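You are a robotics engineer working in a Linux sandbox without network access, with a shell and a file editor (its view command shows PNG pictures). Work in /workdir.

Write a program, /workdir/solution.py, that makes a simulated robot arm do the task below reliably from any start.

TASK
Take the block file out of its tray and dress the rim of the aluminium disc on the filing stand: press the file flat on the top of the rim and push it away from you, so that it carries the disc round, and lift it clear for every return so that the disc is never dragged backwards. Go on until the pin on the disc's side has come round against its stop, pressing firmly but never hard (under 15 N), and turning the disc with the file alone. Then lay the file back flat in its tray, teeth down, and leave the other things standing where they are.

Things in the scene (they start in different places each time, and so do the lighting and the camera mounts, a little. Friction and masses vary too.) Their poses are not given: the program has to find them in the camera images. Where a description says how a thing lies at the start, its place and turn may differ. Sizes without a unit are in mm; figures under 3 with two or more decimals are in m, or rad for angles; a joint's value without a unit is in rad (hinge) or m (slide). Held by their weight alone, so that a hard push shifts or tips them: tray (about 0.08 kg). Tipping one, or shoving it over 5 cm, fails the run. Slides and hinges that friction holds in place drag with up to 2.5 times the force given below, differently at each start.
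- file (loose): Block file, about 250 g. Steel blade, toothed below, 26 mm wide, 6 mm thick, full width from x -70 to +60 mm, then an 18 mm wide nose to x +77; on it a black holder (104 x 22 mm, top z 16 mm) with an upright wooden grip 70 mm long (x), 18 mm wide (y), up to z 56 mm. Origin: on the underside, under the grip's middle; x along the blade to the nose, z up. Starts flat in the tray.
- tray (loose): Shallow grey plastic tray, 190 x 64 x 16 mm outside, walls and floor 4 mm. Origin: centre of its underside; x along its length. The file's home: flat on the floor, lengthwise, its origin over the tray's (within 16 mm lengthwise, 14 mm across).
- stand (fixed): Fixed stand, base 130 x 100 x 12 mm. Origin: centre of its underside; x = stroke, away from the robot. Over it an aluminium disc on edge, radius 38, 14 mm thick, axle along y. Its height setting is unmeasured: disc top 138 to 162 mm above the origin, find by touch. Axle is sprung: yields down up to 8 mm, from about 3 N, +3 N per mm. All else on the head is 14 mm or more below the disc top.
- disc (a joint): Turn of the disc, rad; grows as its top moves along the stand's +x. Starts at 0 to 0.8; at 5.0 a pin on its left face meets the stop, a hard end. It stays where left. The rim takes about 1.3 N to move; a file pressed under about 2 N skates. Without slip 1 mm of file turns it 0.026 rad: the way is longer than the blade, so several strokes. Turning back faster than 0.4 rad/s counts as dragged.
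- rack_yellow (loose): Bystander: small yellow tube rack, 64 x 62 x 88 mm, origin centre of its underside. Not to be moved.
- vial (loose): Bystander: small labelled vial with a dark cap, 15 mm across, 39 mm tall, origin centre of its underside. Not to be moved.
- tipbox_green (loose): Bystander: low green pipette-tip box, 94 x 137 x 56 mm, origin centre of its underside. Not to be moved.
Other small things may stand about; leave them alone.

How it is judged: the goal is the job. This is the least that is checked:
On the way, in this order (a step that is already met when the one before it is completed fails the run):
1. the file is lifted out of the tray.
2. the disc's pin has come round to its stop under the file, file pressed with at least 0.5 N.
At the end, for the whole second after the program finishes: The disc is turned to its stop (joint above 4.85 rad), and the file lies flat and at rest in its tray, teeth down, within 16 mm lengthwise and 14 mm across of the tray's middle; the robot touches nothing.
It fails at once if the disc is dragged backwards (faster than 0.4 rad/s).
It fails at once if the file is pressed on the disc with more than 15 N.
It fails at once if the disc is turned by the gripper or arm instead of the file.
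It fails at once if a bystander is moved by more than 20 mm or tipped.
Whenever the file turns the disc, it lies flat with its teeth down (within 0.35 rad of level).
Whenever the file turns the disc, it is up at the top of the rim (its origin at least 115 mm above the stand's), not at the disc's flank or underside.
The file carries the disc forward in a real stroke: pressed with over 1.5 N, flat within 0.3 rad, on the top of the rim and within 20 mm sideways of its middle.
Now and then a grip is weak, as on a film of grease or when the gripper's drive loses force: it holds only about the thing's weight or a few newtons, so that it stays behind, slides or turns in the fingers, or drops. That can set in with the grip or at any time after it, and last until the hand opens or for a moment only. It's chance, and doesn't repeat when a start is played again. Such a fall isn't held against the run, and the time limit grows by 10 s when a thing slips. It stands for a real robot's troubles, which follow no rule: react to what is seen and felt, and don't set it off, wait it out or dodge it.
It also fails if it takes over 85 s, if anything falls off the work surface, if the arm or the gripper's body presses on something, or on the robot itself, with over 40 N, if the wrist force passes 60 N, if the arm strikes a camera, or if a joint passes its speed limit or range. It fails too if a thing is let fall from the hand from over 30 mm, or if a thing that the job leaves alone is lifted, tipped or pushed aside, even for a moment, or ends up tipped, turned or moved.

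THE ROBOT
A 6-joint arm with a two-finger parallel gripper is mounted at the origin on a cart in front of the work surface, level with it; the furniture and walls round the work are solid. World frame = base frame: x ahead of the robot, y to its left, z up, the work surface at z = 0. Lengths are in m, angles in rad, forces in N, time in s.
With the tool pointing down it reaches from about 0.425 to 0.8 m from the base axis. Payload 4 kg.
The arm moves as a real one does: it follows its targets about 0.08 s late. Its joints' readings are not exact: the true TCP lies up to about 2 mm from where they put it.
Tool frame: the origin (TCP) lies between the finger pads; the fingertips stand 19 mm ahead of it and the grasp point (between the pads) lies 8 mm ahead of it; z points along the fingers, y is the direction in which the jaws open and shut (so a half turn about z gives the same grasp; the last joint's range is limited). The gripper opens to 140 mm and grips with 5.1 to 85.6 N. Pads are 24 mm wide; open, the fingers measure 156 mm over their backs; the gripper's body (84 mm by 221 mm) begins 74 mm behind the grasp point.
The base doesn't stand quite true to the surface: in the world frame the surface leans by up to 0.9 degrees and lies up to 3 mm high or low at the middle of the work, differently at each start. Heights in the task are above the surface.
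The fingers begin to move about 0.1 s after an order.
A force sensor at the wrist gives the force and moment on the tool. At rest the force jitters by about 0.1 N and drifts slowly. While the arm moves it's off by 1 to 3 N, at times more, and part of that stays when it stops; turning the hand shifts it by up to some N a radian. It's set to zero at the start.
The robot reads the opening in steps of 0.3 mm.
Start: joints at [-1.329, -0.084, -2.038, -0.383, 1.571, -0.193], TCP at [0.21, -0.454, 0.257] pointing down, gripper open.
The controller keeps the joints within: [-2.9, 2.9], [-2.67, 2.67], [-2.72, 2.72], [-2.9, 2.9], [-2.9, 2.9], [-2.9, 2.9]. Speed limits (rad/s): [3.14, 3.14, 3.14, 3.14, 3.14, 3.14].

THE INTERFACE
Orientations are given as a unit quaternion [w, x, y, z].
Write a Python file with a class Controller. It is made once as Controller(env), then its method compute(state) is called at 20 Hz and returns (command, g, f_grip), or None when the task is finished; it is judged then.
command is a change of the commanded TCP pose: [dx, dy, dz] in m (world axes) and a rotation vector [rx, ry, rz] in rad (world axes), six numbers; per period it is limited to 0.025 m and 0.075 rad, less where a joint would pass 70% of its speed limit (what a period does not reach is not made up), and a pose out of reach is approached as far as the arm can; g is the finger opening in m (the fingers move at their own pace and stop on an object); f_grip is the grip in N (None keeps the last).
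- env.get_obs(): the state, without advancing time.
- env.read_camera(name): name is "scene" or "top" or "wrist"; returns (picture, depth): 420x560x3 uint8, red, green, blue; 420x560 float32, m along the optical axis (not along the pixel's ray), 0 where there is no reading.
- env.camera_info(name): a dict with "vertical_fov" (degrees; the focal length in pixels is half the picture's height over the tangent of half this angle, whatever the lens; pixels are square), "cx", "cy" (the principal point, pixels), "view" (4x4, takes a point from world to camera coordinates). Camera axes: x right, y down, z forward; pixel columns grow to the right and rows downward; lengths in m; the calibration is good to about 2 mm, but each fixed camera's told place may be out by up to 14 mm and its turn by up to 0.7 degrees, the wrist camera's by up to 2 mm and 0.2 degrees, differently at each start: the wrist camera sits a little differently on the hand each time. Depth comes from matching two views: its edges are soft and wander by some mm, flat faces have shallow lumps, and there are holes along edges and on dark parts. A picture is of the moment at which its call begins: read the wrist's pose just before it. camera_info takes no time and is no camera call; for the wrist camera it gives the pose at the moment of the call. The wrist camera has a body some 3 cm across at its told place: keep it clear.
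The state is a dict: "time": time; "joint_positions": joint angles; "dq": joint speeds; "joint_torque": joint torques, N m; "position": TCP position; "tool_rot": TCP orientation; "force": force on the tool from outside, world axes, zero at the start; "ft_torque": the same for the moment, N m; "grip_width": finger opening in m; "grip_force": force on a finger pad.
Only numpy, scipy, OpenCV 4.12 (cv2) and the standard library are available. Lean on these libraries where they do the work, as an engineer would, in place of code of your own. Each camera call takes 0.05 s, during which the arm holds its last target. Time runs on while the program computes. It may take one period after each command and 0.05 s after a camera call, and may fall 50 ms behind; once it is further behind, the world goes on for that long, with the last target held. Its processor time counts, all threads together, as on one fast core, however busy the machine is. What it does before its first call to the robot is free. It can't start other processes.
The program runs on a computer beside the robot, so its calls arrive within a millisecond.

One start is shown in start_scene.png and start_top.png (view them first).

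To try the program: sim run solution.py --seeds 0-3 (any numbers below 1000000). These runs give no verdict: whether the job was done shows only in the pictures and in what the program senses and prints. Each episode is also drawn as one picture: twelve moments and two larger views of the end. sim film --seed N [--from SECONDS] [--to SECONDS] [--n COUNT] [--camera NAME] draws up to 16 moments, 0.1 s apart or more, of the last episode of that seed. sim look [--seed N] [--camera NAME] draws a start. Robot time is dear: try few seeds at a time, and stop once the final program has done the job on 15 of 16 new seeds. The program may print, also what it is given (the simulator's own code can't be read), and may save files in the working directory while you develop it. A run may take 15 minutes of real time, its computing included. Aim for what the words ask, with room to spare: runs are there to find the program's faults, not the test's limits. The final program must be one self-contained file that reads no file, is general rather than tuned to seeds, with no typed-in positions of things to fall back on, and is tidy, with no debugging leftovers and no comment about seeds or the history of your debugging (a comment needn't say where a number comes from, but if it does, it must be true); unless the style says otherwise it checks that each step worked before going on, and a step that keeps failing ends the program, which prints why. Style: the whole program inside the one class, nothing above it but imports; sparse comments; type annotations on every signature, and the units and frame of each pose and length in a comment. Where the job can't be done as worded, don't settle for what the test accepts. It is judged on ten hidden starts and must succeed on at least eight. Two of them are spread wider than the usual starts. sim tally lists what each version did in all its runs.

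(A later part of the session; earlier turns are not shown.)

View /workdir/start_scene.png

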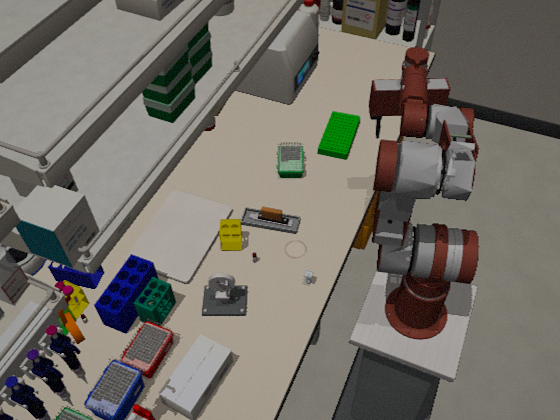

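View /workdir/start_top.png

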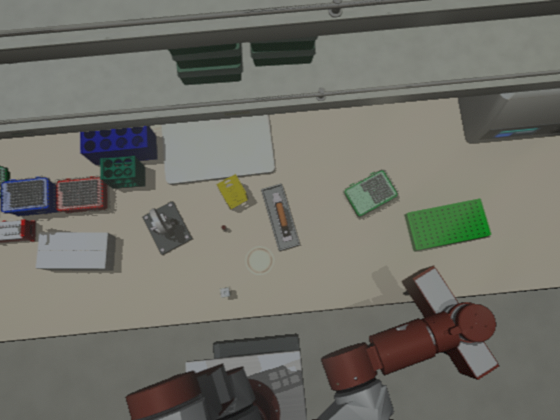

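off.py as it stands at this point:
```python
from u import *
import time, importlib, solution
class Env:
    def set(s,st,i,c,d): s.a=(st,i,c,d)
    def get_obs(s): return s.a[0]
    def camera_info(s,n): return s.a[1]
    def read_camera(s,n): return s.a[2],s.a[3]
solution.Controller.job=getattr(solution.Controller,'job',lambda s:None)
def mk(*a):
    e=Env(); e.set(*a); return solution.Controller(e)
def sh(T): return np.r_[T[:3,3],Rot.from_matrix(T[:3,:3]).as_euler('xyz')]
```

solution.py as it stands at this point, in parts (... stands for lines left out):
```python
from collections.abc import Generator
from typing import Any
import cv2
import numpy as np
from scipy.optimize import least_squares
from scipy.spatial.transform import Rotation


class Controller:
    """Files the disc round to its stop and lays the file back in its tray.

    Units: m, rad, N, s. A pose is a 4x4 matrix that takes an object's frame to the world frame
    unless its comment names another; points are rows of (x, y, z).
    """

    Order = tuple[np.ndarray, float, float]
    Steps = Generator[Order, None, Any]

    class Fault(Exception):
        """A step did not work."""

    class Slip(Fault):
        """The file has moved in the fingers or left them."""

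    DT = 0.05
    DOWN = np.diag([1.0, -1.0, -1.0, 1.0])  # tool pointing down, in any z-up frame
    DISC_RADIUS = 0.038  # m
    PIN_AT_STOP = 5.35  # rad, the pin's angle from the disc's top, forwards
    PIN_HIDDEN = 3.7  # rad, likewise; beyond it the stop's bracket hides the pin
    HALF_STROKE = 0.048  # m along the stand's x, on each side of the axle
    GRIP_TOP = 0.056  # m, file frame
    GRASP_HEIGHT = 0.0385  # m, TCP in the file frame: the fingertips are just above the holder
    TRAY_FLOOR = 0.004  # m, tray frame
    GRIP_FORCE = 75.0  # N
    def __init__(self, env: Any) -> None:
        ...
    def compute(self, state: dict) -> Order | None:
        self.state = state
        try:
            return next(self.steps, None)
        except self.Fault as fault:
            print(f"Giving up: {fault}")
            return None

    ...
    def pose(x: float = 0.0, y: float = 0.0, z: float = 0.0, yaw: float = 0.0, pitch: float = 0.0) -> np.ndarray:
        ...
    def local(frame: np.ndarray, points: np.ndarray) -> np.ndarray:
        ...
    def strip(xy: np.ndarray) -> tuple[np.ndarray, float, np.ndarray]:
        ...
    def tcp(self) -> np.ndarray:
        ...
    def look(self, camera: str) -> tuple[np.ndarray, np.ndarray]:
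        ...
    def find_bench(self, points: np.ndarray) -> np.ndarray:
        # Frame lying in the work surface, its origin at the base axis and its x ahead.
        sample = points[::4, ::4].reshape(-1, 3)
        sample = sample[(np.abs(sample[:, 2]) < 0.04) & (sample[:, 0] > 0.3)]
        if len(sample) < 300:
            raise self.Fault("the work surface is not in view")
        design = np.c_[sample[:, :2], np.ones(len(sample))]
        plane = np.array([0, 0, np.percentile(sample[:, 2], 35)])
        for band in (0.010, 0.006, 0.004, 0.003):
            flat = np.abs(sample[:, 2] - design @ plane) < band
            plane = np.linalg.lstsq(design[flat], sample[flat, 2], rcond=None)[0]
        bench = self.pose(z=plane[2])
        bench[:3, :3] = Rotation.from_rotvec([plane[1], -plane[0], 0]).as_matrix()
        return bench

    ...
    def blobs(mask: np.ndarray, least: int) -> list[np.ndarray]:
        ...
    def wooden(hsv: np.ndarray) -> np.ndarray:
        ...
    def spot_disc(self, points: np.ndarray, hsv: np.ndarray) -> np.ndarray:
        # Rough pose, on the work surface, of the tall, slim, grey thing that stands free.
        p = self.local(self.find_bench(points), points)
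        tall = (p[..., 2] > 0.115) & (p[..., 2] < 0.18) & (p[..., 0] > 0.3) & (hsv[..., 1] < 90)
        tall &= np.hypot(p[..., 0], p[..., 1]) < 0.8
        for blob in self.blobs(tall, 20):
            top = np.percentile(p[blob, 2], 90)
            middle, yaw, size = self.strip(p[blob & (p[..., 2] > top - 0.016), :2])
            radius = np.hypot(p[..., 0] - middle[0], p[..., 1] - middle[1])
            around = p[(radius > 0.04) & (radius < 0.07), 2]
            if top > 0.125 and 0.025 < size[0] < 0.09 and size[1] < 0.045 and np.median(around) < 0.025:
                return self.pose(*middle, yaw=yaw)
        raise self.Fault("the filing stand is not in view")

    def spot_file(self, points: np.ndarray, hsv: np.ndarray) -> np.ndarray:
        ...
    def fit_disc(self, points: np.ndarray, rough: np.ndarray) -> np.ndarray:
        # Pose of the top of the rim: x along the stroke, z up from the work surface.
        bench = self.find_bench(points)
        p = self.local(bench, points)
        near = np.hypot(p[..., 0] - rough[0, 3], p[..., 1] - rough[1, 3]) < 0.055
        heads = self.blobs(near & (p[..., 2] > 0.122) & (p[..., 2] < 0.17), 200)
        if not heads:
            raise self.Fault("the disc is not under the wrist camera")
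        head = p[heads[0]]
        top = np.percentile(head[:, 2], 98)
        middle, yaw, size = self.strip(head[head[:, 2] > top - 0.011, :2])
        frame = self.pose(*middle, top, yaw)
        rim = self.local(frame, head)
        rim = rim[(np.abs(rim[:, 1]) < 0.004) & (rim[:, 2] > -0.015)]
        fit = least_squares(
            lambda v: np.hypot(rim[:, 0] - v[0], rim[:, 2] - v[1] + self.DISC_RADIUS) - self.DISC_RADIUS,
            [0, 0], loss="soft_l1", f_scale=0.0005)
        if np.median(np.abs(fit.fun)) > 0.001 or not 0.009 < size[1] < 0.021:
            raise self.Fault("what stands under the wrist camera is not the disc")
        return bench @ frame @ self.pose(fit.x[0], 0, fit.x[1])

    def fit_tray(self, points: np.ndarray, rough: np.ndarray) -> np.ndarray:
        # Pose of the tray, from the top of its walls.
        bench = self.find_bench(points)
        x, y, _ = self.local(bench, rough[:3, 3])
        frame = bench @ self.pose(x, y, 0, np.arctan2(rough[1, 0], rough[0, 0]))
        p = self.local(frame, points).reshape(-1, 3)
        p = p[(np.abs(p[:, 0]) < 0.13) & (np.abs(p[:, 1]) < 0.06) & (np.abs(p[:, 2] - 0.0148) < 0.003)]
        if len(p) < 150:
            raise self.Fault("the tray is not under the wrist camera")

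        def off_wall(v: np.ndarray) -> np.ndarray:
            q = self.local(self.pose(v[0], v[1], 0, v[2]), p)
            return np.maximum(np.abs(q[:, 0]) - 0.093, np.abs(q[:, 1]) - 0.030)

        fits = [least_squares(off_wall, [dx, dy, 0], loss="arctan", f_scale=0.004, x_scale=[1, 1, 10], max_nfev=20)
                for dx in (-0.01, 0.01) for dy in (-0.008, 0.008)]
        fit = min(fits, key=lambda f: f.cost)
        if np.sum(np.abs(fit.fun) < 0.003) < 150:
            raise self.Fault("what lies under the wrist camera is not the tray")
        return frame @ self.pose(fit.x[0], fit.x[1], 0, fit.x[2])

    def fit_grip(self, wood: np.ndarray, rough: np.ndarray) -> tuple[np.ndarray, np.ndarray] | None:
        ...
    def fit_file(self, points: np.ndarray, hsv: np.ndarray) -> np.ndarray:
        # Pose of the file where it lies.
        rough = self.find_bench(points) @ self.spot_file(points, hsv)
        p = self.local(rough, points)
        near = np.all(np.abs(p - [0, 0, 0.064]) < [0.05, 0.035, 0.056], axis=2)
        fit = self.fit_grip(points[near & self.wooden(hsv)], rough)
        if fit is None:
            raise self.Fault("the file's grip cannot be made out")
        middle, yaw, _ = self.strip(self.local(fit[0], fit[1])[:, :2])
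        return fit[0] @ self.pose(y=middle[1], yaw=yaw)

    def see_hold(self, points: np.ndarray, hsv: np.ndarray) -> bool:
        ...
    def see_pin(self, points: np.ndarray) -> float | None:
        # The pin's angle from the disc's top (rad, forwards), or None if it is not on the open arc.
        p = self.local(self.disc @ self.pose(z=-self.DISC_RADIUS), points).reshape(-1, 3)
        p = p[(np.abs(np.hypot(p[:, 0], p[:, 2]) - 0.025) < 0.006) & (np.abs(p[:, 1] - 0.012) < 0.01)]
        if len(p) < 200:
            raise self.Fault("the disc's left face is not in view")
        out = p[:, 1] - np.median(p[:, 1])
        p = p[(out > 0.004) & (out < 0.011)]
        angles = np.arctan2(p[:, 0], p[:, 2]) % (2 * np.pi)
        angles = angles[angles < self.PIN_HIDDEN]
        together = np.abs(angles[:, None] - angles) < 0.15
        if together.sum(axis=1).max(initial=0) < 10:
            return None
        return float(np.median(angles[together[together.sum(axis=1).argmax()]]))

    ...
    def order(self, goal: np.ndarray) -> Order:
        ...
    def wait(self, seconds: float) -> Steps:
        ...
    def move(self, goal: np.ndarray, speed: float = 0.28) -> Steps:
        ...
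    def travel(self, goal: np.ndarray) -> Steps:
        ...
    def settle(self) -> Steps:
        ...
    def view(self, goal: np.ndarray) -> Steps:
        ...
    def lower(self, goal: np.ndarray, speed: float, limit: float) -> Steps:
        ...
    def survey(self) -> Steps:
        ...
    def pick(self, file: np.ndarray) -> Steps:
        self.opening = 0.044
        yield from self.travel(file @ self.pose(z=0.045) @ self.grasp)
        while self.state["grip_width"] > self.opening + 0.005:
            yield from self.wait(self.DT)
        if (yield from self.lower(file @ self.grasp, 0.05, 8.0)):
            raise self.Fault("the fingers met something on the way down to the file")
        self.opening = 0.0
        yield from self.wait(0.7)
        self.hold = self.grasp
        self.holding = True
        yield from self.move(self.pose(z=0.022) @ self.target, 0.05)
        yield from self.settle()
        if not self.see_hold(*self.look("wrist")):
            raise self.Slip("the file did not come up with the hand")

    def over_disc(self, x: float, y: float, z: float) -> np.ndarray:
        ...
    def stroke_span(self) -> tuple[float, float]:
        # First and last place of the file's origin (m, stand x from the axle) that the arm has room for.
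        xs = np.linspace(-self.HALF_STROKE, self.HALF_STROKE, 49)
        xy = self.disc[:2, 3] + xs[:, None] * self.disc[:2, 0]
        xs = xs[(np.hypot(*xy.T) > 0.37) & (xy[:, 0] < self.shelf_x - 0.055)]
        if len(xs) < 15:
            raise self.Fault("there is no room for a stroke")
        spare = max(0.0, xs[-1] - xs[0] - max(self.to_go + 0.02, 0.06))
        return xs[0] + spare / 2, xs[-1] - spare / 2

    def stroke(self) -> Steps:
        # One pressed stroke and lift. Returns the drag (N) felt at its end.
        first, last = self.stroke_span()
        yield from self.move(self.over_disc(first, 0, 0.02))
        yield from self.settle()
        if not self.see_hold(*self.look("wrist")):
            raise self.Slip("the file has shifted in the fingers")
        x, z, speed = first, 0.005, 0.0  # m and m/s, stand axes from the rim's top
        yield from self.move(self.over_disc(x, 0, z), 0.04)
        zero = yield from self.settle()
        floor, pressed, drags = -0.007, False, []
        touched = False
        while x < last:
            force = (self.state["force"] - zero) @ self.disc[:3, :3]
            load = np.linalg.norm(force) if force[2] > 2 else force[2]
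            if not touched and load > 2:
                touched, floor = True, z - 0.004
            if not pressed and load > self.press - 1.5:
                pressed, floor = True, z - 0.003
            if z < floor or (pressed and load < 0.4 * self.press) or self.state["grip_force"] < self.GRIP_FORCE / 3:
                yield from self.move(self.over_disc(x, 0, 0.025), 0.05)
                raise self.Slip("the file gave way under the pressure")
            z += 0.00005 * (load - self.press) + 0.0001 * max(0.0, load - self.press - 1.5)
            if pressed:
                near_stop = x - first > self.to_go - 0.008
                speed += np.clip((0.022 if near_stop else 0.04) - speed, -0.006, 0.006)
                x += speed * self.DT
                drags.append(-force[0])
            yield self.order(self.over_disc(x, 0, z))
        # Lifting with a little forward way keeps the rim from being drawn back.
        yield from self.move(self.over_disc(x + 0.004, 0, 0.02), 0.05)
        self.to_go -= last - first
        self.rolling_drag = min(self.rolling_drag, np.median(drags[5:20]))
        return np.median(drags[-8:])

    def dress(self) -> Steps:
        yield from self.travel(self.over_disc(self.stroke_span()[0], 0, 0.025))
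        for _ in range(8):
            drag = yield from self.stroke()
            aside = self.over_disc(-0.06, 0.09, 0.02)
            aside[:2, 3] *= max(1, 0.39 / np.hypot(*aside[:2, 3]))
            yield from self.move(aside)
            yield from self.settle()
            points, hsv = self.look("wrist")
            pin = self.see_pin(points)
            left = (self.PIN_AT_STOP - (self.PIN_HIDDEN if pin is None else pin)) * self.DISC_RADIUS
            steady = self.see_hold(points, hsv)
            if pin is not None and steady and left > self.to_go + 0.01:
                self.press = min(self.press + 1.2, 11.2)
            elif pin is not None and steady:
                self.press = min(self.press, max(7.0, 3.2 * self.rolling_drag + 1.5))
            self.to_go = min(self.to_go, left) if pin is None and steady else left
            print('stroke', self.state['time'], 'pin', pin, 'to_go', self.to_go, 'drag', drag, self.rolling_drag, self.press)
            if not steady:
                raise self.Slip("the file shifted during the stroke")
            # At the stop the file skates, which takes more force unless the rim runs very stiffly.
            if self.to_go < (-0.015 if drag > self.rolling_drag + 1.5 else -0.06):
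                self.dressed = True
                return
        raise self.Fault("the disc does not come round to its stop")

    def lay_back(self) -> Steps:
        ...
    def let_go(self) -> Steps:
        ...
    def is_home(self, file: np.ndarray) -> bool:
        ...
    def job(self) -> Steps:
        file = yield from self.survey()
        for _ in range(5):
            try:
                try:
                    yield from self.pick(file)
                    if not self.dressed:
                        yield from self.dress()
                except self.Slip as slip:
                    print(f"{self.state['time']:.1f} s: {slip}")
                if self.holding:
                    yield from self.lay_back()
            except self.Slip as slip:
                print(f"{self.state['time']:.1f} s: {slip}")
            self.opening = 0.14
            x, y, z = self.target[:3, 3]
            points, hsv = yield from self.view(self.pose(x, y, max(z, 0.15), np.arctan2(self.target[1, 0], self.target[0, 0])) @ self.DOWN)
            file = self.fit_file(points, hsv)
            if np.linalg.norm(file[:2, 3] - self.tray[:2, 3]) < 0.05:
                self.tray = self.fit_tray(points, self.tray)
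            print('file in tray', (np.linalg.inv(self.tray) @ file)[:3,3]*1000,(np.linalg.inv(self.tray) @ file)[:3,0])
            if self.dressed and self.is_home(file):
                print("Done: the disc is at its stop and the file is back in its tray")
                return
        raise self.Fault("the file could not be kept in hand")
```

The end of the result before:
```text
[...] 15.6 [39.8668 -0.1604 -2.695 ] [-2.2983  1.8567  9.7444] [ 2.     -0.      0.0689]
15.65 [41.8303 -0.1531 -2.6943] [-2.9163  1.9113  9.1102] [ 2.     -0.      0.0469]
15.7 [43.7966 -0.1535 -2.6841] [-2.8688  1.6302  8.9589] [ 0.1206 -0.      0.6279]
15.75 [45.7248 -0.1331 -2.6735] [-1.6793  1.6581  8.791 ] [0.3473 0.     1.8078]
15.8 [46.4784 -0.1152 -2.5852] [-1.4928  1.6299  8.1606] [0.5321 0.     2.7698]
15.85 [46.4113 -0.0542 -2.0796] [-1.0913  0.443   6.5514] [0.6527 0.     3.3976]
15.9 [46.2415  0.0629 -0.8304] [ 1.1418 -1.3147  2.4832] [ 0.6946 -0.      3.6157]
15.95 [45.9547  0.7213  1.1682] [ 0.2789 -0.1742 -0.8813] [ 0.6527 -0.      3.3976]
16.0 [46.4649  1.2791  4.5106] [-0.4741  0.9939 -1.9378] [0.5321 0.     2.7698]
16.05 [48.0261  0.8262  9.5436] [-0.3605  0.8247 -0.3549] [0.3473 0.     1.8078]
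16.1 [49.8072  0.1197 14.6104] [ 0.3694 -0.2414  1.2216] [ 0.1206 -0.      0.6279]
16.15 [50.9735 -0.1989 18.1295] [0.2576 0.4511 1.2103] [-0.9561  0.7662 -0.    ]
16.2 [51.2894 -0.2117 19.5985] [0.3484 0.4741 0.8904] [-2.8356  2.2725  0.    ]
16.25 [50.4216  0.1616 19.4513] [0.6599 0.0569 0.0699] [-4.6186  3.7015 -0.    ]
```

```bash
cd /workdir; cat > solution.py <<'E'
from collections.abc import Generator
from typing import Any

import cv2
import numpy as np
from scipy.optimize import least_squares
from scipy.spatial.transform import Rotation


class Controller:
    """Files the disc round to its stop and lays the file back in its tray.

    Units: m, rad, N, s. A pose is a 4x4 matrix from an object's frame to the world frame, and
    points are in the world frame, unless a comment names another.
    """

    Order = tuple[np.ndarray, float, float]
    Steps = Generator[Order, None, Any]

    class Fault(Exception):
        """A step did not work."""

    class Slip(Fault):
        """The file is not in the fingers as it should be; a new grasp may mend that."""

    DT = 0.05  # s
    DOWN = np.diag([1.0, -1.0, -1.0, 1.0])  # the tool pointing down, in any frame with z up
    DISC_RADIUS = 0.038  # m
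    FULL_WAY = 5.0 * DISC_RADIUS  # m of rim
    PIN_AT_STOP = 5.35  # rad, the pin's angle forwards from the disc's top
    PIN_HIDDEN = 3.7  # rad, likewise; beyond it the stop and its bracket hide the pin
    HALF_STROKE = 0.046  # m along the stand's x, on each side of the axle
    GRIP_TOP = 0.056  # m, file frame
    GRASP_HEIGHT = 0.0385  # m, the TCP in the file frame, with the fingertips just above the holder
    TRAY_FLOOR = 0.004  # m, tray frame
    LEAN = 0.52  # rad, the most the hand leans from upright
    FIRM_GRIP, FULL_GRIP = 75.0, 85.0  # N

    def __init__(self, env: Any) -> None:
        self.env = env
        self.state = env.get_obs()
        self.start = self.target = self.tcp()  # first and commanded TCP poses
        self.opening = 0.14  # m, ordered finger gap
        self.squeeze = self.FIRM_GRIP
        self.grasp = self.pose(z=self.GRASP_HEIGHT) @ self.DOWN  # intended TCP pose, file frame
        self.hold = self.grasp  # TCP pose as last seen, file frame
        self.holding = False
        self.disc = self.tray = np.eye(4)  # poses of the rim's top and of the tray, once surveyed
        self.shelf_x = np.inf  # m, world x of the shelf's front edge
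        self.to_go = self.FULL_WAY  # m of rim, at most, before the stop; negative once stroked past it
        self.press = 8.6  # N, size of the contact force in a stroke
        self.rolling_drag = np.inf  # N, least drag felt along a stroke
        self.dressed = False
        self.steps = self.job()

    def compute(self, state: dict) -> Order | None:
        self.state = state
        try:
            return next(self.steps, None)
        except self.Fault as fault:
            print(f"Giving up: {fault}")
            return None

    # Geometry

    @staticmethod
    def pose(x: float = 0.0, y: float = 0.0, z: float = 0.0,
             yaw: float = 0.0, pitch: float = 0.0, roll: float = 0.0) -> np.ndarray:
        # A shift (m), then turns about z, y and x (rad), in the frame it is multiplied onto.
        pose = np.eye(4)
        pose[:3, :3] = Rotation.from_euler("ZYX", [yaw, pitch, roll]).as_matrix()
        pose[:3, 3] = x, y, z
        return pose

    @staticmethod
    def local(frame: np.ndarray, points: np.ndarray) -> np.ndarray:
        # Points (m) in the given frame.
        return (points - frame[:3, 3]) @ frame[:3, :3]

    @staticmethod
    def apart(a: np.ndarray, b: np.ndarray) -> float:
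        # Distance (m) between two poses in the world's x-y plane.
        return float(np.linalg.norm(a[:2, 3] - b[:2, 3]))

    @staticmethod
    def within(points: np.ndarray, centre: list[float], half: list[float]) -> np.ndarray:
        # Which points lie in a box (m, the points' frame).
        return np.all(np.abs(points - centre) < half, axis=-1)

    @staticmethod
    def strip(xy: np.ndarray) -> tuple[np.ndarray, float, np.ndarray]:
        # Middle (m), heading within a quarter turn of +x (rad), and length and width (m) of a
        # patch of points, in their frame.
        axis = np.linalg.eigh(np.cov(xy.T))[1][:, 1]
        axis = axis if axis[0] >= 0 else -axis
        axes = np.array([axis, [-axis[1], axis[0]]])
        low, high = np.percentile(xy @ axes.T, [1, 99], axis=0)
        return (low + high) / 2 @ axes, float(np.arctan2(axis[1], axis[0])), high - low

    def tcp(self) -> np.ndarray:
        tcp = self.pose(*self.state["position"])
        tcp[:3, :3] = Rotation.from_quat(self.state["tool_rot"], scalar_first=True).as_matrix()
        return tcp

    # Seeing

    def look(self, camera: str) -> tuple[np.ndarray, np.ndarray]:
        # Per pixel: the point (m, NaN without a reading) and the HSV colour.
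        self.state = self.env.get_obs()
        info = self.env.camera_info(camera)
        picture, depth = self.env.read_camera(camera)
        depth = np.where(depth > 0, depth, cv2.medianBlur(depth, 3))
        depth = np.where(depth > 0.12, depth, np.nan)  # anything nearer is the gripper's body
        focal = depth.shape[0] / 2 / np.tan(np.radians(info["vertical_fov"]) / 2)
        rows, cols = np.indices(depth.shape)
        seen = np.dstack([(cols - info["cx"]) / focal * depth, (rows - info["cy"]) / focal * depth, depth])
        return self.local(np.asarray(info["view"]), seen), cv2.cvtColor(picture, cv2.COLOR_RGB2HSV)

    @staticmethod
    def blobs(mask: np.ndarray, least: int) -> list[np.ndarray]:
        _, labels, stats, _ = cv2.connectedComponentsWithStats(mask.astype(np.uint8))
        order = 1 + np.argsort(-stats[1:, cv2.CC_STAT_AREA])
        return [labels == k for k in order[:12] if stats[k, cv2.CC_STAT_AREA] >= least]

    @staticmethod
    def wooden(hsv: np.ndarray) -> np.ndarray:
        return cv2.inRange(hsv, (7, 110, 30), (20, 255, 255)) > 0

    def find_bench(self, points: np.ndarray) -> np.ndarray:
        # Pose of a frame in the work surface, with its origin on the base axis and its x ahead.
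        sample = points[::4, ::4].reshape(-1, 3)
        sample = sample[(np.abs(sample[:, 2]) < 0.04) & (sample[:, 0] > 0.3)]
        if len(sample) < 300:
            raise self.Fault("the work surface is not in view")
        design = np.c_[sample[:, :2], np.ones(len(sample))]
        plane = np.array([0, 0, np.percentile(sample[:, 2], 35)])
        for band in (0.010, 0.006, 0.004, 0.003):
            flat = np.abs(sample[:, 2] - design @ plane) < band
            plane = np.linalg.lstsq(design[flat], sample[flat, 2], rcond=None)[0]
        return self.pose(z=plane[2], pitch=-plane[0], roll=plane[1])

    def spot_disc(self, points: np.ndarray, hsv: np.ndarray) -> np.ndarray:
        # Rough pose, in the bench frame, of the tall, slim, grey thing that stands free.
        p = self.local(self.find_bench(points), points)
        tall = self.within(p, [0.55, 0, 0.1475], [0.25, 0.6, 0.0325]) & (hsv[..., 1] < 90)
        for blob in self.blobs(tall, 20):
            top = np.percentile(p[blob, 2], 90)
            middle, yaw, size = self.strip(p[blob & (p[..., 2] > top - 0.016), :2])
            radius = np.hypot(p[..., 0] - middle[0], p[..., 1] - middle[1])
            around = p[(radius > 0.04) & (radius < 0.07), 2]
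            if top > 0.125 and 0.025 < size[0] < 0.09 and size[1] < 0.045 and np.mean(around < 0.025) > 0.5:
                return self.pose(*middle, top, yaw)
        raise self.Fault("the filing stand is not in view")

    def spot_file(self, points: np.ndarray, hsv: np.ndarray) -> np.ndarray:
        # Rough pose, in the bench frame, of the place under the file's wooden grip.
        p = self.local(self.find_bench(points), points)
        wood = self.wooden(hsv) & self.within(p, [0.525, 0, 0.064], [0.275, 0.6, 0.056])
        strips = [self.strip(p[blob, :2]) for blob in self.blobs(wood, 40)]
        strips = [s for s in strips if 0.045 < s[2][0] < 0.1 and s[2][1] < 0.06]
        if not strips:
            raise self.Fault("the file's grip is nowhere to be seen on the bench")
        middle, yaw, _ = min(strips, key=lambda s: np.abs(s[2] - [0.07, 0.02]).sum())
        return self.pose(*middle, yaw=yaw)

    def fit_disc(self, points: np.ndarray, rough: np.ndarray) -> np.ndarray:
        # Pose of the top of the rim: x along the stroke, z up from the work surface.
        bench = self.find_bench(points)
        p = self.local(bench, points)
        heads = self.blobs(self.within(p, [rough[0, 3], rough[1, 3], 0.146], [0.06, 0.05, 0.024]), 200)
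        if not heads:
            raise self.Fault("the disc is not under the wrist camera")
        head = p[heads[0]]
        top = np.percentile(head[:, 2], 98)
        middle, yaw, size = self.strip(head[head[:, 2] > top - 0.011, :2])
        frame = self.pose(*middle, top, yaw)
        rim = self.local(frame, head)
        rim = rim[(np.abs(rim[:, 1]) < 0.004) & (rim[:, 2] > -0.015)]

        def off_rim(v: np.ndarray) -> np.ndarray:
            return np.hypot(rim[:, 0] - v[0], rim[:, 2] - v[1] + self.DISC_RADIUS) - self.DISC_RADIUS

        fit = least_squares(off_rim, [0, 0], loss="soft_l1", f_scale=0.0005)
        if np.median(np.abs(fit.fun)) > 0.001 or not 0.009 < size[1] < 0.023:
            raise self.Fault("what stands under the wrist camera is not the disc")
        return bench @ frame @ self.pose(fit.x[0], 0, fit.x[1])

    def fit_tray(self, points: np.ndarray, rough: np.ndarray) -> np.ndarray:
        # Pose of the tray, from the top of its walls.
        bench = self.find_bench(points)
        x, y, _ = self.local(bench, rough[:3, 3])
        frame = bench @ self.pose(x, y, 0, np.arctan2(rough[1, 0], rough[0, 0]))
        p = self.local(frame, points)
        p = p[self.within(p, [0, 0, 0.0148], [0.13, 0.06, 0.003])]
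        if len(p) < 150:
            raise self.Fault("the tray is not under the wrist camera")

        def off_wall(v: np.ndarray) -> np.ndarray:
            q = self.local(self.pose(v[0], v[1], 0, v[2]), p)
            return np.maximum(np.abs(q[:, 0]) - 0.093, np.abs(q[:, 1]) - 0.030)

        fits = [least_squares(off_wall, [dx, dy, 0], loss="arctan", f_scale=0.004, x_scale=[1, 1, 10], max_nfev=20)
                for dx in (-0.01, 0.01) for dy in (-0.008, 0.008)]
        fit = min(fits, key=lambda f: f.cost)
        if np.sum(np.abs(fit.fun) < 0.003) < 150:
            raise self.Fault("what lies under the wrist camera is not the tray")
        return frame @ self.pose(fit.x[0], fit.x[1], 0, fit.x[2])

    def fit_face(self, wood: np.ndarray, rough: np.ndarray) -> tuple[np.ndarray, np.ndarray] | None:
        # Pose of the middle of the grip's upper face, turned and shifted only in the x-z plane of
        # the rough pose, and that face's points. None if the wooden points show no such face.
        p = self.local(rough, wood)
        if len(p) < 150:
            return None
        pitches = np.arange(-0.9, 0.91, 0.03)
        heights = np.outer(np.sin(pitches), p[:, 0]) + np.outer(np.cos(pitches), p[:, 2])
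        layers = np.abs(heights - np.percentile(heights, 85, axis=1, keepdims=True, method="nearest")) < 0.001
        layer = layers[layers.sum(axis=1).argmax()]
        frame = rough @ self.pose(pitch=-np.arctan(np.polyfit(p[layer, 0], p[layer, 2], 1)[0]))
        p = self.local(frame, wood)
        height = np.median(p[layer, 2])
        face = np.abs(p[:, 2] - height) < 0.003
        rear, front = np.percentile(p[face, 0], [1, 99])
        if not 0.025 < front - rear < 0.085:
            return None
        return frame @ self.pose(front - 0.035, 0, height), wood[face]

    def fit_file(self, points: np.ndarray, hsv: np.ndarray) -> np.ndarray:
        # Pose of the file where it lies, on its teeth or on its side.
        rough = self.find_bench(points) @ self.spot_file(points, hsv)
        near = self.within(self.local(rough, points), [0, 0, 0.064], [0.05, 0.035, 0.056])
        fit = self.fit_face(points[near & self.wooden(hsv)], rough)
        if fit is None:
            raise self.Fault("the file's grip cannot be made out")
        middle, yaw, size = self.strip(self.local(*fit)[:, :2])
        face = fit[0] @ self.pose(y=middle[1], yaw=yaw)
        if size[1] < 0.027:
            return face @ self.pose(z=-self.GRIP_TOP)
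        p = self.local(face, points)
        left, right = (self.within(p, [0, y, 0.002], [0.06, 0.008, 0.006]).sum() for y in (0.03, -0.03))
        return face @ self.pose(yaw=np.pi * (left > right)) @ self.pose(0, -0.036, -0.009, roll=-np.pi / 2)

    def see_hold(self, points: np.ndarray, hsv: np.ndarray) -> bool:
        # Updates the hold from a wrist view and tells whether the file sits as it was meant to.
        rough = self.tcp() @ np.linalg.inv(self.grasp)
        between = self.within(self.local(rough, points), [0, 0, 0.035], [0.08, 0.007, 0.045])
        fit = self.fit_face(points[between & self.wooden(hsv)], rough)
        if fit is None:
            return False
        self.hold = self.pose(z=self.GRIP_TOP) @ np.linalg.inv(fit[0]) @ self.tcp()
        x, _, z = self.hold[:3, 3] - self.grasp[:3, 3]
        return abs(x) < 0.007 and abs(z) < 0.004 and abs(self.hold[0, 2]) < 0.06

    def see_pin(self, points: np.ndarray) -> float | None:
        # The pin's angle forwards from the disc's top (rad), or None if it is not on the open arc.
        p = self.local(self.disc @ self.pose(z=-self.DISC_RADIUS), points).reshape(-1, 3)
        p = p[(np.abs(np.hypot(p[:, 0], p[:, 2]) - 0.025) < 0.006) & (np.abs(p[:, 1] - 0.012) < 0.01)]
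        if len(p) < 200:
            raise self.Fault("the disc's left face is not in view")
        p = p[np.abs(p[:, 1] - np.median(p[:, 1]) - 0.0075) < 0.0035]
        angles = np.arctan2(p[:, 0], p[:, 2]) % (2 * np.pi)
        angles = angles[angles < self.PIN_HIDDEN]
        together = np.abs(angles[:, None] - angles) < 0.15
        if together.sum(axis=1).max(initial=0) < 10:
            return None
        return float(np.median(angles[together[together.sum(axis=1).argmax()]]))

    def first_clear(self, goals: list[np.ndarray], points: np.ndarray) -> np.ndarray:
        # The first TCP pose that the arm reaches with room for the gripper's body, given a fresh wrist view.
        points = points[~self.within(self.local(self.tcp(), points), [0, 0, -0.05], [0.025, 0.12, 0.075])]
        for goal in goals:
            wrist = (goal @ self.pose(z=-0.24))[:3, 3]
            blocked = self.within(self.local(goal, points), [0, 0, -0.13], [0.043, 0.111, 0.065]).sum() > 30
            if not blocked and np.hypot(*wrist[:2]) > 0.34 and max(goal[0, 3], wrist[0]) < self.shelf_x - 0.04:
                return goal
        raise self.Fault("the file lies where the hand has no room")

    # Moving

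    def order(self, goal: np.ndarray) -> Order:
        if self.holding and self.state["grip_width"] < 0.008:
            self.holding = False
            raise self.Slip("the file is not between the fingers")
        turn = Rotation.from_matrix(goal[:3, :3] @ self.target[:3, :3].T).as_rotvec()
        command = np.r_[goal[:3, 3] - self.target[:3, 3], turn]
        self.target = goal
        return command, self.opening, self.squeeze

    def wait(self, seconds: float) -> Steps:
        for _ in range(round(seconds / self.DT)):
            yield self.order(self.target)

    def move(self, goal: np.ndarray, speed: float = 0.28) -> Steps:
        # Smoothly to a TCP pose at a mean speed (m/s), bending outwards where the way passes near the base.
        start, end = (np.r_[p[:3, 3], Rotation.from_matrix((p @ self.DOWN)[:3, :3]).as_euler("ZYX")]
                      for p in (self.target, goal))
        length, turn = np.linalg.norm((end - start).reshape(2, 3), axis=1)
        count = int(np.ceil(max(length / speed, turn / 0.8, np.sqrt(length / 0.2), self.DT) / self.DT))
        inner = min(np.hypot(*start[:2]), np.hypot(*end[:2]), 0.44)
        for t in np.arange(1, count + 1) / count:
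            step = start + (1 - np.cos(np.pi * t)) / 2 * (end - start)
            step[:2] *= max(1, inner / np.hypot(*step[:2]))
            yield self.order(self.pose(*step) @ self.DOWN)

    def travel(self, goal: np.ndarray) -> Steps:
        # Up, across above everything on the bench, and down to a TCP pose.
        clear = self.disc[2, 3] + self.hold[2, 3] + 0.025  # m, world z
        if self.apart(goal, self.target) > 0.04:
            yield from self.move(self.pose(z=max(0, clear - self.target[2, 3])) @ self.target)
            yield from self.move(self.pose(z=max(0, clear - goal[2, 3])) @ goal)
        yield from self.move(goal)

    def settle(self) -> Steps:
        # Comes to rest in free air and returns the force read there (N, world axes).
        yield from self.wait(0.2)
        forces = []
        for _ in range(3):
            yield from self.wait(self.DT)
            forces.append(self.state["force"])
        self.target = self.tcp()
        return np.mean(forces, axis=0)

    def view(self, goal: np.ndarray) -> Steps:
        # Returns the wrist camera's view from as near a TCP pose as the base and the shelf allow.
        goal = goal.copy()
        goal[:2, 3] *= max(1, 0.39 / np.hypot(*goal[:2, 3]))
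        goal[0, 3] = min(goal[0, 3], self.shelf_x - 0.06)
        yield from self.travel(goal)
        yield from self.settle()
        return self.look("wrist")

    def lower(self, goal: np.ndarray, speed: float, limit: float) -> Steps:
        # Straight to a TCP pose at a speed (m/s); stops early, returning True, at an upward force (N).
        zero = yield from self.settle()
        way = goal[:3, 3] - self.target[:3, 3]
        count = int(np.ceil(np.linalg.norm(way) / speed / self.DT))
        for share in np.r_[np.linspace(0, 1, count + 1)[1:], 1, 1]:
            if self.state["force"][2] - zero[2] > limit:
                yield self.order(self.tcp())
                return True
            yield self.order(self.pose(*((share - 1) * way)) @ goal)
        return False

    # Handling the file

    def find_file(self) -> Steps:
        # Returns the file's pose and the wrist view's points. Looks in the tray first if the hand is there.
        self.opening = 0.14
        above = self.pose(z=0.15) @ self.DOWN
        if self.apart(self.target, self.tray) < 0.06:
            points, hsv = yield from self.view(self.tray @ above)
            try:
                file = self.fit_file(points, hsv)
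                if self.apart(file, self.tray) < 0.06:
                    self.tray = self.fit_tray(points, self.tray)
                    return file, points
            except self.Fault as fault:
                print(f"At the tray, {fault}")
        yield from self.travel(self.start)
        yield from self.settle()
        points, hsv = yield from self.view(self.spot_file(*self.look("top")) @ self.pose(z=0.06) @ above)
        return self.fit_file(points, hsv), points

    def take(self, goal: np.ndarray, opening: float) -> Steps:
        # Closes the fingers, from an opening (m), at a TCP pose, and lifts a little.
        self.opening = opening
        yield from self.wait(0.25)
        yield from self.travel(self.pose(z=0.045) @ goal)
        stopped = yield from self.lower(self.pose(z=0.006) @ goal, 0.045, 6.0)
        if stopped:
            yield from self.move(self.pose(z=0.06) @ self.target, 0.1)
            raise self.Slip("the fingers met something on the way down to the file")
        yield from self.lower(goal, 0.015, 4.0)
        self.opening, self.squeeze = 0.0, self.FIRM_GRIP
        yield from self.wait(0.5 + 4 * opening)
        self.holding = True
        yield from self.move(self.pose(z=0.02) @ self.target, 0.05)

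    def pick(self, file: np.ndarray, points: np.ndarray) -> Steps:
        leans = [self.pose(z=self.GRASP_HEIGHT + 0.01 * abs(lean), pitch=lean) for lean in (0, self.LEAN, -self.LEAN)]
        goal = self.first_clear([file @ lean @ self.DOWN for lean in leans], points)
        self.hold = np.linalg.inv(file) @ goal
        yield from self.take(goal, 0.044)
        yield from self.settle()
        if not self.see_hold(*self.look("wrist")):
            raise self.Slip("the file does not sit square in the fingers")

    def set_down(self, place: np.ndarray) -> Steps:
        # Lowers the file by touch to a pose, lets go and withdraws.
        if not (yield from self.lower(self.pose(z=0.005) @ place @ self.hold, 0.04, 5.0)):
            yield from self.lower(self.pose(z=-0.008) @ place @ self.hold, 0.006, 2.5)
        self.holding = False
        self.opening = self.state["grip_width"] + 0.026
        yield from self.wait(0.55)
        yield from self.move(self.pose(z=0.08) @ self.target, 0.12)

    def lay_back(self) -> Steps:
        if self.apart(self.target, self.tray) > 0.04:
            yield from self.travel(self.tray @ self.pose(z=0.04) @ self.hold)
            yield from self.settle()
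            self.see_hold(*self.look("wrist"))
        yield from self.set_down(self.tray @ self.pose(z=self.TRAY_FLOOR))

    def stand_up(self, file: np.ndarray, points: np.ndarray) -> Steps:
        # Takes a file on its side by the ends of its grip and rolls it far enough to settle on its teeth in the tray.
        tips = file @ self.pose(0, 0.003, 0.036, roll=np.pi / 2 - self.LEAN) @ self.pose(z=0.019)
        goals = [tips @ self.pose(yaw=yaw) @ self.DOWN for yaw in (np.pi / 2, -np.pi / 2)]
        goal = self.first_clear(sorted(goals, key=lambda g: -g[0, 0]), points)
        self.hold = np.linalg.inv(file) @ goal
        yield from self.take(goal, 0.092)
        away_from_stand = self.pose(yaw=np.pi * (self.local(self.tray, self.disc[:3, 3])[1] < 0))
        place = self.tray @ away_from_stand @ self.pose(z=self.TRAY_FLOOR + 0.008, roll=2 * self.LEAN - np.pi / 2)
        yield from self.move(self.pose(z=self.disc[2, 3] + 0.08 - self.target[2, 3]) @ self.target)
        yield from self.move(self.pose(z=self.disc[2, 3] + 0.03) @ place @ self.hold)
        yield from self.move(self.pose(z=0.03) @ place @ self.hold)
        yield from self.set_down(place)

    def is_home(self, file: np.ndarray) -> bool:
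        off = np.linalg.inv(self.tray) @ file
        return bool(self.within(off[:3, 3], [0, 0, self.TRAY_FLOOR], [0.012, 0.01, 0.003]) and off[2, 2] > np.cos(0.05))

    # Filing

    def over_disc(self, x: float, y: float, z: float) -> np.ndarray:
        # TCP pose that holds the file level with its origin at x, y, z (m, stand axes from the rim's top).
        return self.disc @ self.pose(x, y, z) @ self.hold

    def stroke_span(self) -> tuple[float, float]:
        # First and last place of the file's origin (m, stand x from the axle), clear of base and shelf.
        xs = np.linspace(-self.HALF_STROKE, self.HALF_STROKE, 47)
        xy = self.disc[:2, 3] + xs[:, None] * self.disc[:2, 0]
        xs = xs[(np.hypot(*xy.T) > 0.365) & (xy[:, 0] < self.shelf_x - 0.065)]
        if len(xs) < 12:
            raise self.Fault("there is no room for a stroke")
        spare = max(0.0, xs[-1] - xs[0] - max(self.to_go + 0.02, 0.062))
        return xs[0] + spare / 2, xs[-1] - spare / 2

    def stroke(self) -> Steps:
        # One pressed stroke and lift. Returns the drag (N) felt at its end.
        first, last = self.stroke_span()
        yield from self.move(self.over_disc(first - 0.004, 0, 0.02))
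        yield from self.settle()
        if not self.see_hold(*self.look("wrist")):
            raise self.Slip("the file has shifted in the fingers")
        x, z, speed = first - 0.004, 0.005, 0.003  # m and m/s, stand axes from the rim's top
        yield from self.move(self.over_disc(x, 0, z), 0.04)
        zero = yield from self.settle()
        floor, touched, pressed, drags = -0.007, False, False, []
        # The file keeps forward way from landing to lift-off, so the rim is never drawn back.
        while x < last:
            force = (self.state["force"] - zero) @ self.disc[:3, :3]
            load = np.linalg.norm(force) if force[2] > 2 else force[2]
            if not touched and load > 2:
                touched, floor = True, z - 0.0045
            if not pressed and load > self.press - 1.5:
                pressed, floor, first = True, z - 0.003, x
            if z < floor or (pressed and load < 0.4 * self.press) or self.state["grip_force"] < self.FIRM_GRIP / 3:
                self.squeeze = self.FULL_GRIP
                yield from self.lift_off(x, z)
                raise self.Slip("the file gave way under the pressure")
            z += 0.00005 * (load - self.press) + 0.0001 * max(0.0, load - self.press - 1.5)
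            if pressed:
                near_stop = x - first > self.to_go - 0.01
                speed += np.clip((0.02 if near_stop else 0.04) - speed, -0.004, 0.006)
                drags.append(-force[0])
            x += speed * self.DT
            yield self.order(self.over_disc(x, 0, z))
        yield from self.lift_off(x, z)
        if len(drags) < 10:
            raise self.Slip("the stroke never came under pressure")
        self.to_go -= last - first
        self.rolling_drag = min(self.rolling_drag, np.median(drags[5:20]))
        return np.median(drags[-8:])

    def lift_off(self, x: float, z: float) -> Steps:
        # Forwards and up from x, z (m, stand axes from the rim's top).
        for _ in range(8):
            x, z = x + 0.0014, z + 0.0009
            yield self.order(self.over_disc(x, 0, z))
        yield from self.move(self.over_disc(x, 0, 0.022), 0.06)

    def dress(self) -> Steps:
        yield from self.travel(self.over_disc(self.stroke_span()[0], 0, 0.025))
        for _ in range(7):
            drag = yield from self.stroke()
            points, hsv = yield from self.view(self.over_disc(-0.06, 0.09, 0.025))
            if not self.see_hold(points, hsv):
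                self.to_go = self.FULL_WAY
                raise self.Slip("the file shifted during the stroke")
            pin = self.see_pin(points)
            if pin is None:
                self.to_go = min(self.to_go, (self.PIN_AT_STOP - self.PIN_HIDDEN) * self.DISC_RADIUS)
            else:
                seen = (self.PIN_AT_STOP - pin) * self.DISC_RADIUS
                skated = seen > self.to_go + 0.01
                enough = max(7.0, 3.2 * self.rolling_drag + 1.5)
                self.press = min(self.press + 1.2, 11.0) if skated else min(self.press, enough)
                self.to_go = seen
            # At the stop the drag rises; where the rim is too stiff for that to show, a spare stroke makes sure.
            if self.to_go < (-0.015 if drag > self.rolling_drag + 1.5 else -0.055):
                self.dressed = True
                return
        raise self.Fault("the disc does not come round to its stop")

    # The job

    def survey(self) -> Steps:
        # Finds the shelf, the stand and the tray. Returns the file's pose and the wrist view's points.
        points, hsv = self.look("top")
        shelf = points[self.within(points, [0.75, 0, 0.54], [0.25, 0.4, 0.1]), 0]
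        if len(shelf) > 100:
            self.shelf_x = np.percentile(shelf, 1)
        self.disc, file = self.spot_disc(points, hsv), self.spot_file(points, hsv)
        points, _ = yield from self.view(self.disc @ self.pose(-0.02, 0, 0.08) @ self.DOWN)
        self.disc = self.fit_disc(points, self.disc)
        points, hsv = yield from self.view(file @ self.pose(z=0.15) @ self.DOWN)
        file = self.fit_file(points, hsv)
        self.tray = self.fit_tray(points, file)
        return file, points

    def use_file(self, file: np.ndarray, points: np.ndarray) -> Steps:
        try:
            yield from self.pick(file, points)
            if not self.dressed:
                yield from self.dress()
        except self.Slip as slip:
            if not self.holding:
                raise
            print(f"Laying the file down for a new grasp: {slip}")
            self.squeeze = self.FULL_GRIP
        yield from self.lay_back()

    def job(self) -> Steps:
        file, points = yield from self.survey()
        for _ in range(5):
            try:
                yield from (self.use_file if file[2, 2] > 0.5 else self.stand_up)(file, points)
            except self.Slip as slip:
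                print(f"Looking for the file again: {slip}")
                if self.apart(self.target, self.disc) < 0.08:  # in falling it may have turned the disc
                    self.to_go, self.dressed = self.FULL_WAY, False
            self.hold = self.grasp
            file, points = yield from self.find_file()
            if self.dressed and self.is_home(file):
                print("Done: the disc is at its stop and the file is back in its tray")
                return
        raise self.Fault("the job is not done after five grasps of the file")
E
cat > wrap.txt <<'E'

import pickle as _pk, os as _os
np.set_printoptions(precision=3,suppress=True,linewidth=170)
_Base=Controller
class _Env:
    def __init__(s,e): s.e=e; s.shots=[]
    def get_obs(s): return s.e.get_obs()
    def camera_info(s,n): return s.e.camera_info(n)
    def read_camera(s,n):
        st=s.e.get_obs(); i=s.e.camera_info(n); c,d=s.e.read_camera(n); s.shots.append((st,i,c,d)); return c,d
class Controller(_Base):
    def __init__(s,env):
        s._log=[]; s._e=_Env(env); super().__init__(s._e)
    def see_pin(s,p):
        a=super().see_pin(p); print('t %.1f pin'%s.state['time'],a and round(a,2),'to_go %.3f press %.1f'%(s.to_go,s.press)); return a
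    def fit_file(s,p,h):
        f=super().fit_file(p,h); o=np.linalg.inv(s.tray)@f; print('t %.1f file'%s.state['time'],o[:3,3]*1e3,'up',f[:3,2]); return f
    def compute(s,st):
        r=super().compute(s._pre(st))
        r=s._hook(st,r)
        s._log.append((st,r))
        if r is None:
            k='%d_%d'%(s.disc[0,3]*1000,abs(s.disc[1,3])*1000)
            print('log',k,'t',st['time']); _pk.dump((s._log,s._e.shots),open(f'd/r{k}.pkl','wb'))
        return r
    def _hook(s,st,r): return r
    def _pre(s,st): return st
E
cat > weak.txt <<'E'
    _t0=None; _on=None; _over=False
    def _pre(s,st):
        return dict(st,grip_force=75.) if s._on and not s._over else st
    def _hook(s,st,r):
        if r is None or s._over: return r
        if s._t0 is None and s.holding: s._t0=st['time']; s._T=np.random.default_rng().choice([0,6.5,7.5,14.5])
        if s._t0 and st['time']>=s._t0+s._T:
            if not s._on: s._on=True; print('weak at',st['time'],s.local(s.disc,st['position']))
            if r[1]>.02: s._over=True; return r
            return r[0],r[1],5.1
        return r
E
python3 -c "
from off import *
import glob
for f in sorted(glob.glob('d/r*.pkl')):
  log,S=pickle.load(open(f,'rb'))
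  C=mk(*S[0]);p,h=C.look('top');D=C.spot_disc(p,h);F=C.spot_file(p,h)
  C=mk(*S[1]);p,h=C.look('top');D2=C.fit_disc(p,D)
  C=mk(*S[2]);p,h=C.look('top');F2=C.fit_file(p,h);T=C.fit_tray(p,F2);G=C.first_clear([F2@C.grasp],p)
  print(f,sh(D2)[[0,1,2,5]],sh(D)[5].round(2),sh(F2)[[0,1,5]],sh(np.linalg.inv(T)@F2)[[0,1,2,5]],C.local(F2,D2[:3,3])[:2])
"
rm d/r*_*.pkl; cat solution.py wrap.txt weak.txt > t.py; sim run t.py --seeds 40-43 | grep -v -e printed
```

```text
d/r0.pkl [0.5372 0.1992 0.1515 0.5711] 0.61 [ 0.4045 -0.2092 -0.1017] [ 0.003  -0.0016  0.0037 -0.0426] [0.0882 0.4191]
d/r1.pkl [ 0.4434 -0.1224  0.1471 -0.4024] -0.39 [ 0.4216  0.2542 -0.1471] [-0.0085  0.0023  0.0035  0.0176] [ 0.0755 -0.3703]
seed 40: ran (6.82 s, 0.07 s of it while the program computed)
  peaks (forces smoothed over 0.04 s; joint_speed as a share of its limit): {'wrist_N': 3.89, 'joint_speed': 0.4}
    t 5.4 file [ 519.18  -130.337    3.077] up [0.014 0.008 1.   ]
    Giving up: the file lies where the hand has no room
    log 360_252 t 5.4
seed 41: ran (43.68 s, 0.18 s of it while the program computed)
  peaks (forces smoothed over 0.04 s; joint_speed as a share of its limit): {'wrist_N': 4.72, 'joint_speed': 0.59}
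    t 5.0 file [404.992 169.034   3.456] up [-0.    0.02  1.  ]
    Laying the file down for a new grasp: the file does not sit square in the fingers
    t 14.4 file [-2.146 -1.197  3.994] up [-0.002  0.02   1.   ]
    weak at 15.5167 [ 0.059  0.376 -0.065]
    Laying the file down for a new grasp: the file does not sit square in the fingers
    t 23.6 file [-2.455 -0.989  3.96 ] up [-0.    0.02  1.  ]
    Laying the file down for a new grasp: the file does not sit square in the fingers
    t 32.9 file [-2.46 -1.03  3.87] up [0.001 0.02  1.   ]
    Laying the file down for a new grasp: the file does not sit square in the fingers
    t 42.3 file [-2.446 -1.104  4.032] up [-0.001  0.02   1.   ]
    Giving up: the file lies where the hand has no room
    log 475_205 t 42.2667
seed 42: ran (51.75 s, 0.1 s of it while the program computed)
  peaks (forces smoothed over 0.04 s; joint_speed as a share of its limit): {'wrist_N': 7.34, 'joint_speed': 0.6}
    t 4.8 file [443.438 122.108   8.754] up [-0.002 -0.004  1.   ]
    Laying the file down for a new grasp: the file does not sit square in the fingers
    t 13.9 file [-1.388  0.118  4.075] up [-0.001 -0.004  1.   ]
    Laying the file down for a new grasp: the file does not sit square in the fingers
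    t 23.1 file [-0.721 -0.254  4.074] up [-0.001 -0.004  1.   ]
    weak at 23.2 [-0.005  0.363 -0.008]
    Laying the file down for a new grasp: the file does not sit square in the fingers
    t 32.1 file [-1.201 -0.136  4.045] up [-0.002 -0.004  1.   ]
    Laying the file down for a new grasp: the file does not sit square in the fingers
    t 41.2 file [-1.425 -0.016  4.058] up [ 0.001 -0.004  1.   ]
    Laying the file down for a new grasp: the file does not sit square in the fingers
    t 50.4 file [-1.298 -0.154  4.108] up [-0.002 -0.004  1.   ]
    Giving up: the job is not done after five grasps of the file
    log 494_237 t 50.4
seed 43: ran (5.8 s, 0.05 s of it while the program computed)
  peaks (forces smoothed over 0.04 s; joint_speed as a share of its limit): {'wrist_N': 1.91, 'joint_speed': 0.3}
    t 4.4 file [493.83  174.921   5.252] up [-0.006  0.01   1.   ]
    Giving up: the file lies where the hand has no room
    log 522_171 t 4.4
seed 40 drawn, picture: /workdir/pics/film_39_40.png
seed 41 drawn, picture: /workdir/pics/film_39_41.png
seed 42 drawn, picture: /workdir/pics/film_39_42.png
seed 43 drawn, picture: /workdir/pics/film_39_43.png
4 run
Traceback (most recent call last):
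  File "<string>", line 8, in <module>
    C=mk(*S[2]);p,h=C.look('top');F2=C.fit_file(p,h);T=C.fit_tray(p,F2);G=C.first_clear([F2@C.grasp],p)
                                                                          ~~~~~~~~~~~~~^^^^^^^^^^^^^^^^
  File "/workdir/solution.py", line 276, in first_clear
    raise self.Fault("the file lies where the hand has no room")
solution.Controller.Fault: the file lies where the hand has no room
```

```bash
cd /workdir; python3 -c "
from off import *
import glob
for f in ['d/r2.pkl','d/r3.pkl']+sorted(glob.glob('d/r*_*.pkl')):
  log,S=pickle.load(open(f,'rb'))
  C=mk(*S[2]);p,h=C.look('top');F2=C.fit_file(p,h);G=F2@C.grasp
  q=C.local(C.tcp(),p); m=~C.within(q,[0,0,-.05],[.025,.12,.075])&C.within(C.local(G,p),[0,0,-.13],[.043,.111,.065])
  print(f,m.sum(), np.percentile(q[m],[0,50,100],axis=0).tolist() if m.any() else '')
"
```

```text
d/r2.pkl 164 [[-0.03560143531776553, -0.1076693865150033, -0.007950603769558617], [-0.0068707596240964045, -0.0748669290158771, 0.0332047641587337], [0.007376477477170455, 0.10677904976369341, 0.04758190437105854]]
d/r3.pkl 166 [[-0.04956435378382039, -0.09635104471549742, -0.004042442190287233], [-0.012042309255787325, 0.07585001175439306, 0.03023230143513905], [0.008196084062424731, 0.12270026062449084, 0.04404511651417812]]
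d/r360_252.pkl 151 [[-0.03356816270298317, -0.12971447427181368, -0.03332934039415584], [-0.003679757301865708, -0.07339564724281666, 0.030387554603744812], [0.009003099082205878, 0.09153985059103112, 0.04298660316640048]]
d/r475_205.pkl 132 [[-0.03287818563702796, -0.09805951598071917, 0.0012324968309624298], [-0.0030815187210153803, -0.07404877788038901, 0.031584607411297226], [0.009303576481743242, 0.1041268291808226, 0.0447570651599121]]
d/r494_237.pkl 102 [[-0.04878141211351319, -0.10082547859277396, -0.004217966119456658], [-0.012023563372539126, -0.07384481186910462, 0.027683632899516718], [0.009074692204852769, 0.1014837176392084, 0.038481913768061544]]
d/r522_171.pkl 152 [[-0.045735590344872096, -0.09235001024075887, 0.00048779072845605225], [-0.010171758166552953, -0.07248028940136661, 0.029550839485766055], [0.009197364304748878, 0.10572976356480945, 0.04229045750293382]]
```

```bash
cd /workdir; python3 - <<'E'
s=open('solution.py').read()
s=s.replace('''        points = points[~self.within(self.local(self.tcp(), points), [0, 0, -0.05], [0.025, 0.12, 0.075])]
''','''        fingers = self.within(self.local(self.tcp(), points), [0, 0, -0.05], [0.025, 0.12, 0.075])
        points = points[cv2.dilate(fingers.astype(np.uint8), np.ones((15, 15), np.uint8)) == 0]
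''')
open('solution.py','w').write(s)
E
cat > o2.py <<'E'
from off import *
import glob
for f in sorted(glob.glob('d/r*.pkl')):
  log,S=pickle.load(open(f,'rb'))
  C=mk(*S[0]);p,h=C.look('top');D=C.spot_disc(p,h);F=C.spot_file(p,h)
  C=mk(*S[1]);p,h=C.look('top');D2=C.fit_disc(p,D)
  C=mk(*S[2]);p,h=C.look('top');F2=C.fit_file(p,h);T=C.fit_tray(p,F2);G=C.first_clear([F2@C.grasp],p)
  fg=C.within(C.local(C.tcp(), p), [0, 0, -0.05], [0.025, 0.12, 0.075]);p=p[cv2.dilate(fg.astype(np.uint8), np.ones((15, 15), np.uint8)) == 0]
  n=C.within(C.local(G,p),[0,0,-.13],[.043,.111,.065]).sum()
  ok=None
  if len(S)>3: C=mk(*S[3]);ok=C.see_hold(*C.look('w'))
  print(f,sh(D2)[[0,1,2,5]],sh(D)[5].round(2),sh(F2)[[0,1,5]],sh(np.linalg.inv(T)@F2)[[0,1,2,5]],C.local(F2,D2[:3,3])[:2],n,ok)
E
python3 o2.py
```

```text
d/r0.pkl [0.5372 0.1992 0.1515 0.5711] 0.61 [ 0.4045 -0.2092 -0.1017] [ 0.003  -0.0016  0.0037 -0.0426] [0.0882 0.4191] 0 True
d/r1.pkl [ 0.4434 -0.1224  0.1471 -0.4024] -0.39 [ 0.4216  0.2542 -0.1471] [-0.0085  0.0023  0.0035  0.0176] [ 0.0755 -0.3703] 0 True
d/r10.pkl [0.5157 0.0835 0.1358 0.2044] 0.39 [ 0.3649 -0.2672  0.1897] [-0.005  -0.0028  0.0041 -0.009 ] [0.2129 0.3152] 0 True
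d/r11.pkl [0.4434 0.0942 0.1651 0.0568] 0.02 [ 0.3996 -0.2281 -0.0562] [ 0.0029  0.0026  0.0036 -0.0189] [0.0261 0.3224] 2 True
d/r12.pkl [ 0.4244  0.0424  0.1367 -0.1653] -0.25 [ 0.4039 -0.1036  0.0007] [-0.005  -0.0022  0.0041  0.0261] [0.0199 0.1451] 0 True
d/r13.pkl [ 0.4007  0.2447  0.1521 -0.0288] -0.0 [ 0.5136 -0.2414 -0.306 ] [-0.0092  0.0035  0.0039 -0.0524] [-0.2534  0.4313] 0 True
d/r14.pkl [0.5489 0.1349 0.1469 0.0173] 0.01 [ 0.491  -0.2334 -0.1597] [ 0.0054 -0.0016  0.004   0.0255] [-0.0004  0.3736] 0 True
d/r15.pkl [ 0.5571 -0.2213  0.1608 -0.1973] -0.23 [ 0.5113  0.1589 -0.0233] [ 0.002  -0.0002  0.0039  0.0238] [ 0.0529 -0.38  ] 0 True
d/r2.pkl [ 0.416   0.0464  0.1407 -0.7632] -0.91 [ 0.3751 -0.2435 -0.2266] [ 0.0045  0.0022  0.0042 -0.053 ] [-0.0245  0.2903] 0 True
d/r3.pkl [ 0.5016 -0.0919  0.1457 -0.174 ] -0.15 [ 0.5058  0.2516 -0.0943] [ 0.0011 -0.0043  0.0038 -0.0306] [ 0.0295 -0.3436] 2 True
d/r360_252.pkl [0.3602 0.2528 0.1406 0.2074] 0.15 [ 0.5192 -0.1303 -0.2124] [-0.0044 -0.0016  0.0042  0.0056] [-0.2378  0.3395] 5 None
d/r4.pkl [ 0.5627  0.1004  0.1561 -0.0177] 0.02 [ 0.3849 -0.2532 -0.2059] [-0.002   0.      0.0039 -0.0167] [0.0994 0.3828] 0 True
d/r475_205.pkl [ 0.4752 -0.2054  0.1631  0.3373] 0.44 [0.405  0.169  0.0995] [-0.0032  0.0011  0.004   0.0447] [ 0.0324 -0.3826] 0 False
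d/r494_237.pkl [ 0.495  -0.2372  0.1618  0.1375] 0.2 [0.4434 0.1221 0.176 ] [ 0.0026 -0.0006  0.0041  0.0107] [-0.0118 -0.3622] 2 False
d/r5.pkl [0.5069 0.2046 0.1606 0.1678] 0.1 [ 0.4962 -0.0834 -0.3105] [-0.003   0.0034  0.0037 -0.0074] [-0.0791  0.2769] 0 True
d/r522_171.pkl [ 0.5225 -0.1712  0.155  -0.4822] -0.49 [ 0.4938  0.1749 -0.0135] [-0.0008 -0.0038  0.004   0.0433] [ 0.0343 -0.3472] 0 None
d/r6.pkl [ 0.4231 -0.2551  0.1557 -0.662 ] -0.66 [ 0.4559  0.0564 -0.1123] [ 0.0049 -0.0045  0.0039 -0.0141] [ 0.0016 -0.3118] 2 True
d/r7.pkl [ 0.5299  0.0704  0.1614 -0.213 ] -0.27 [ 0.4263 -0.0844 -0.2837] [-0.001   0.0003  0.0037 -0.008 ] [0.057  0.1766] 3 True
d/r8.pkl [ 0.4251 -0.1246  0.158  -0.4194] -0.39 [ 0.4984  0.1733 -0.2624] [-0.0064  0.0039  0.0038 -0.0237] [ 0.0051 -0.3091] 0 True
d/r9.pkl [0.3938 0.1936 0.1417 0.    ] 0.12 [ 0.5007 -0.1277  0.3236] [-0.0093 -0.0044  0.0042  0.0391] [0.0009 0.3368] 2 True
```

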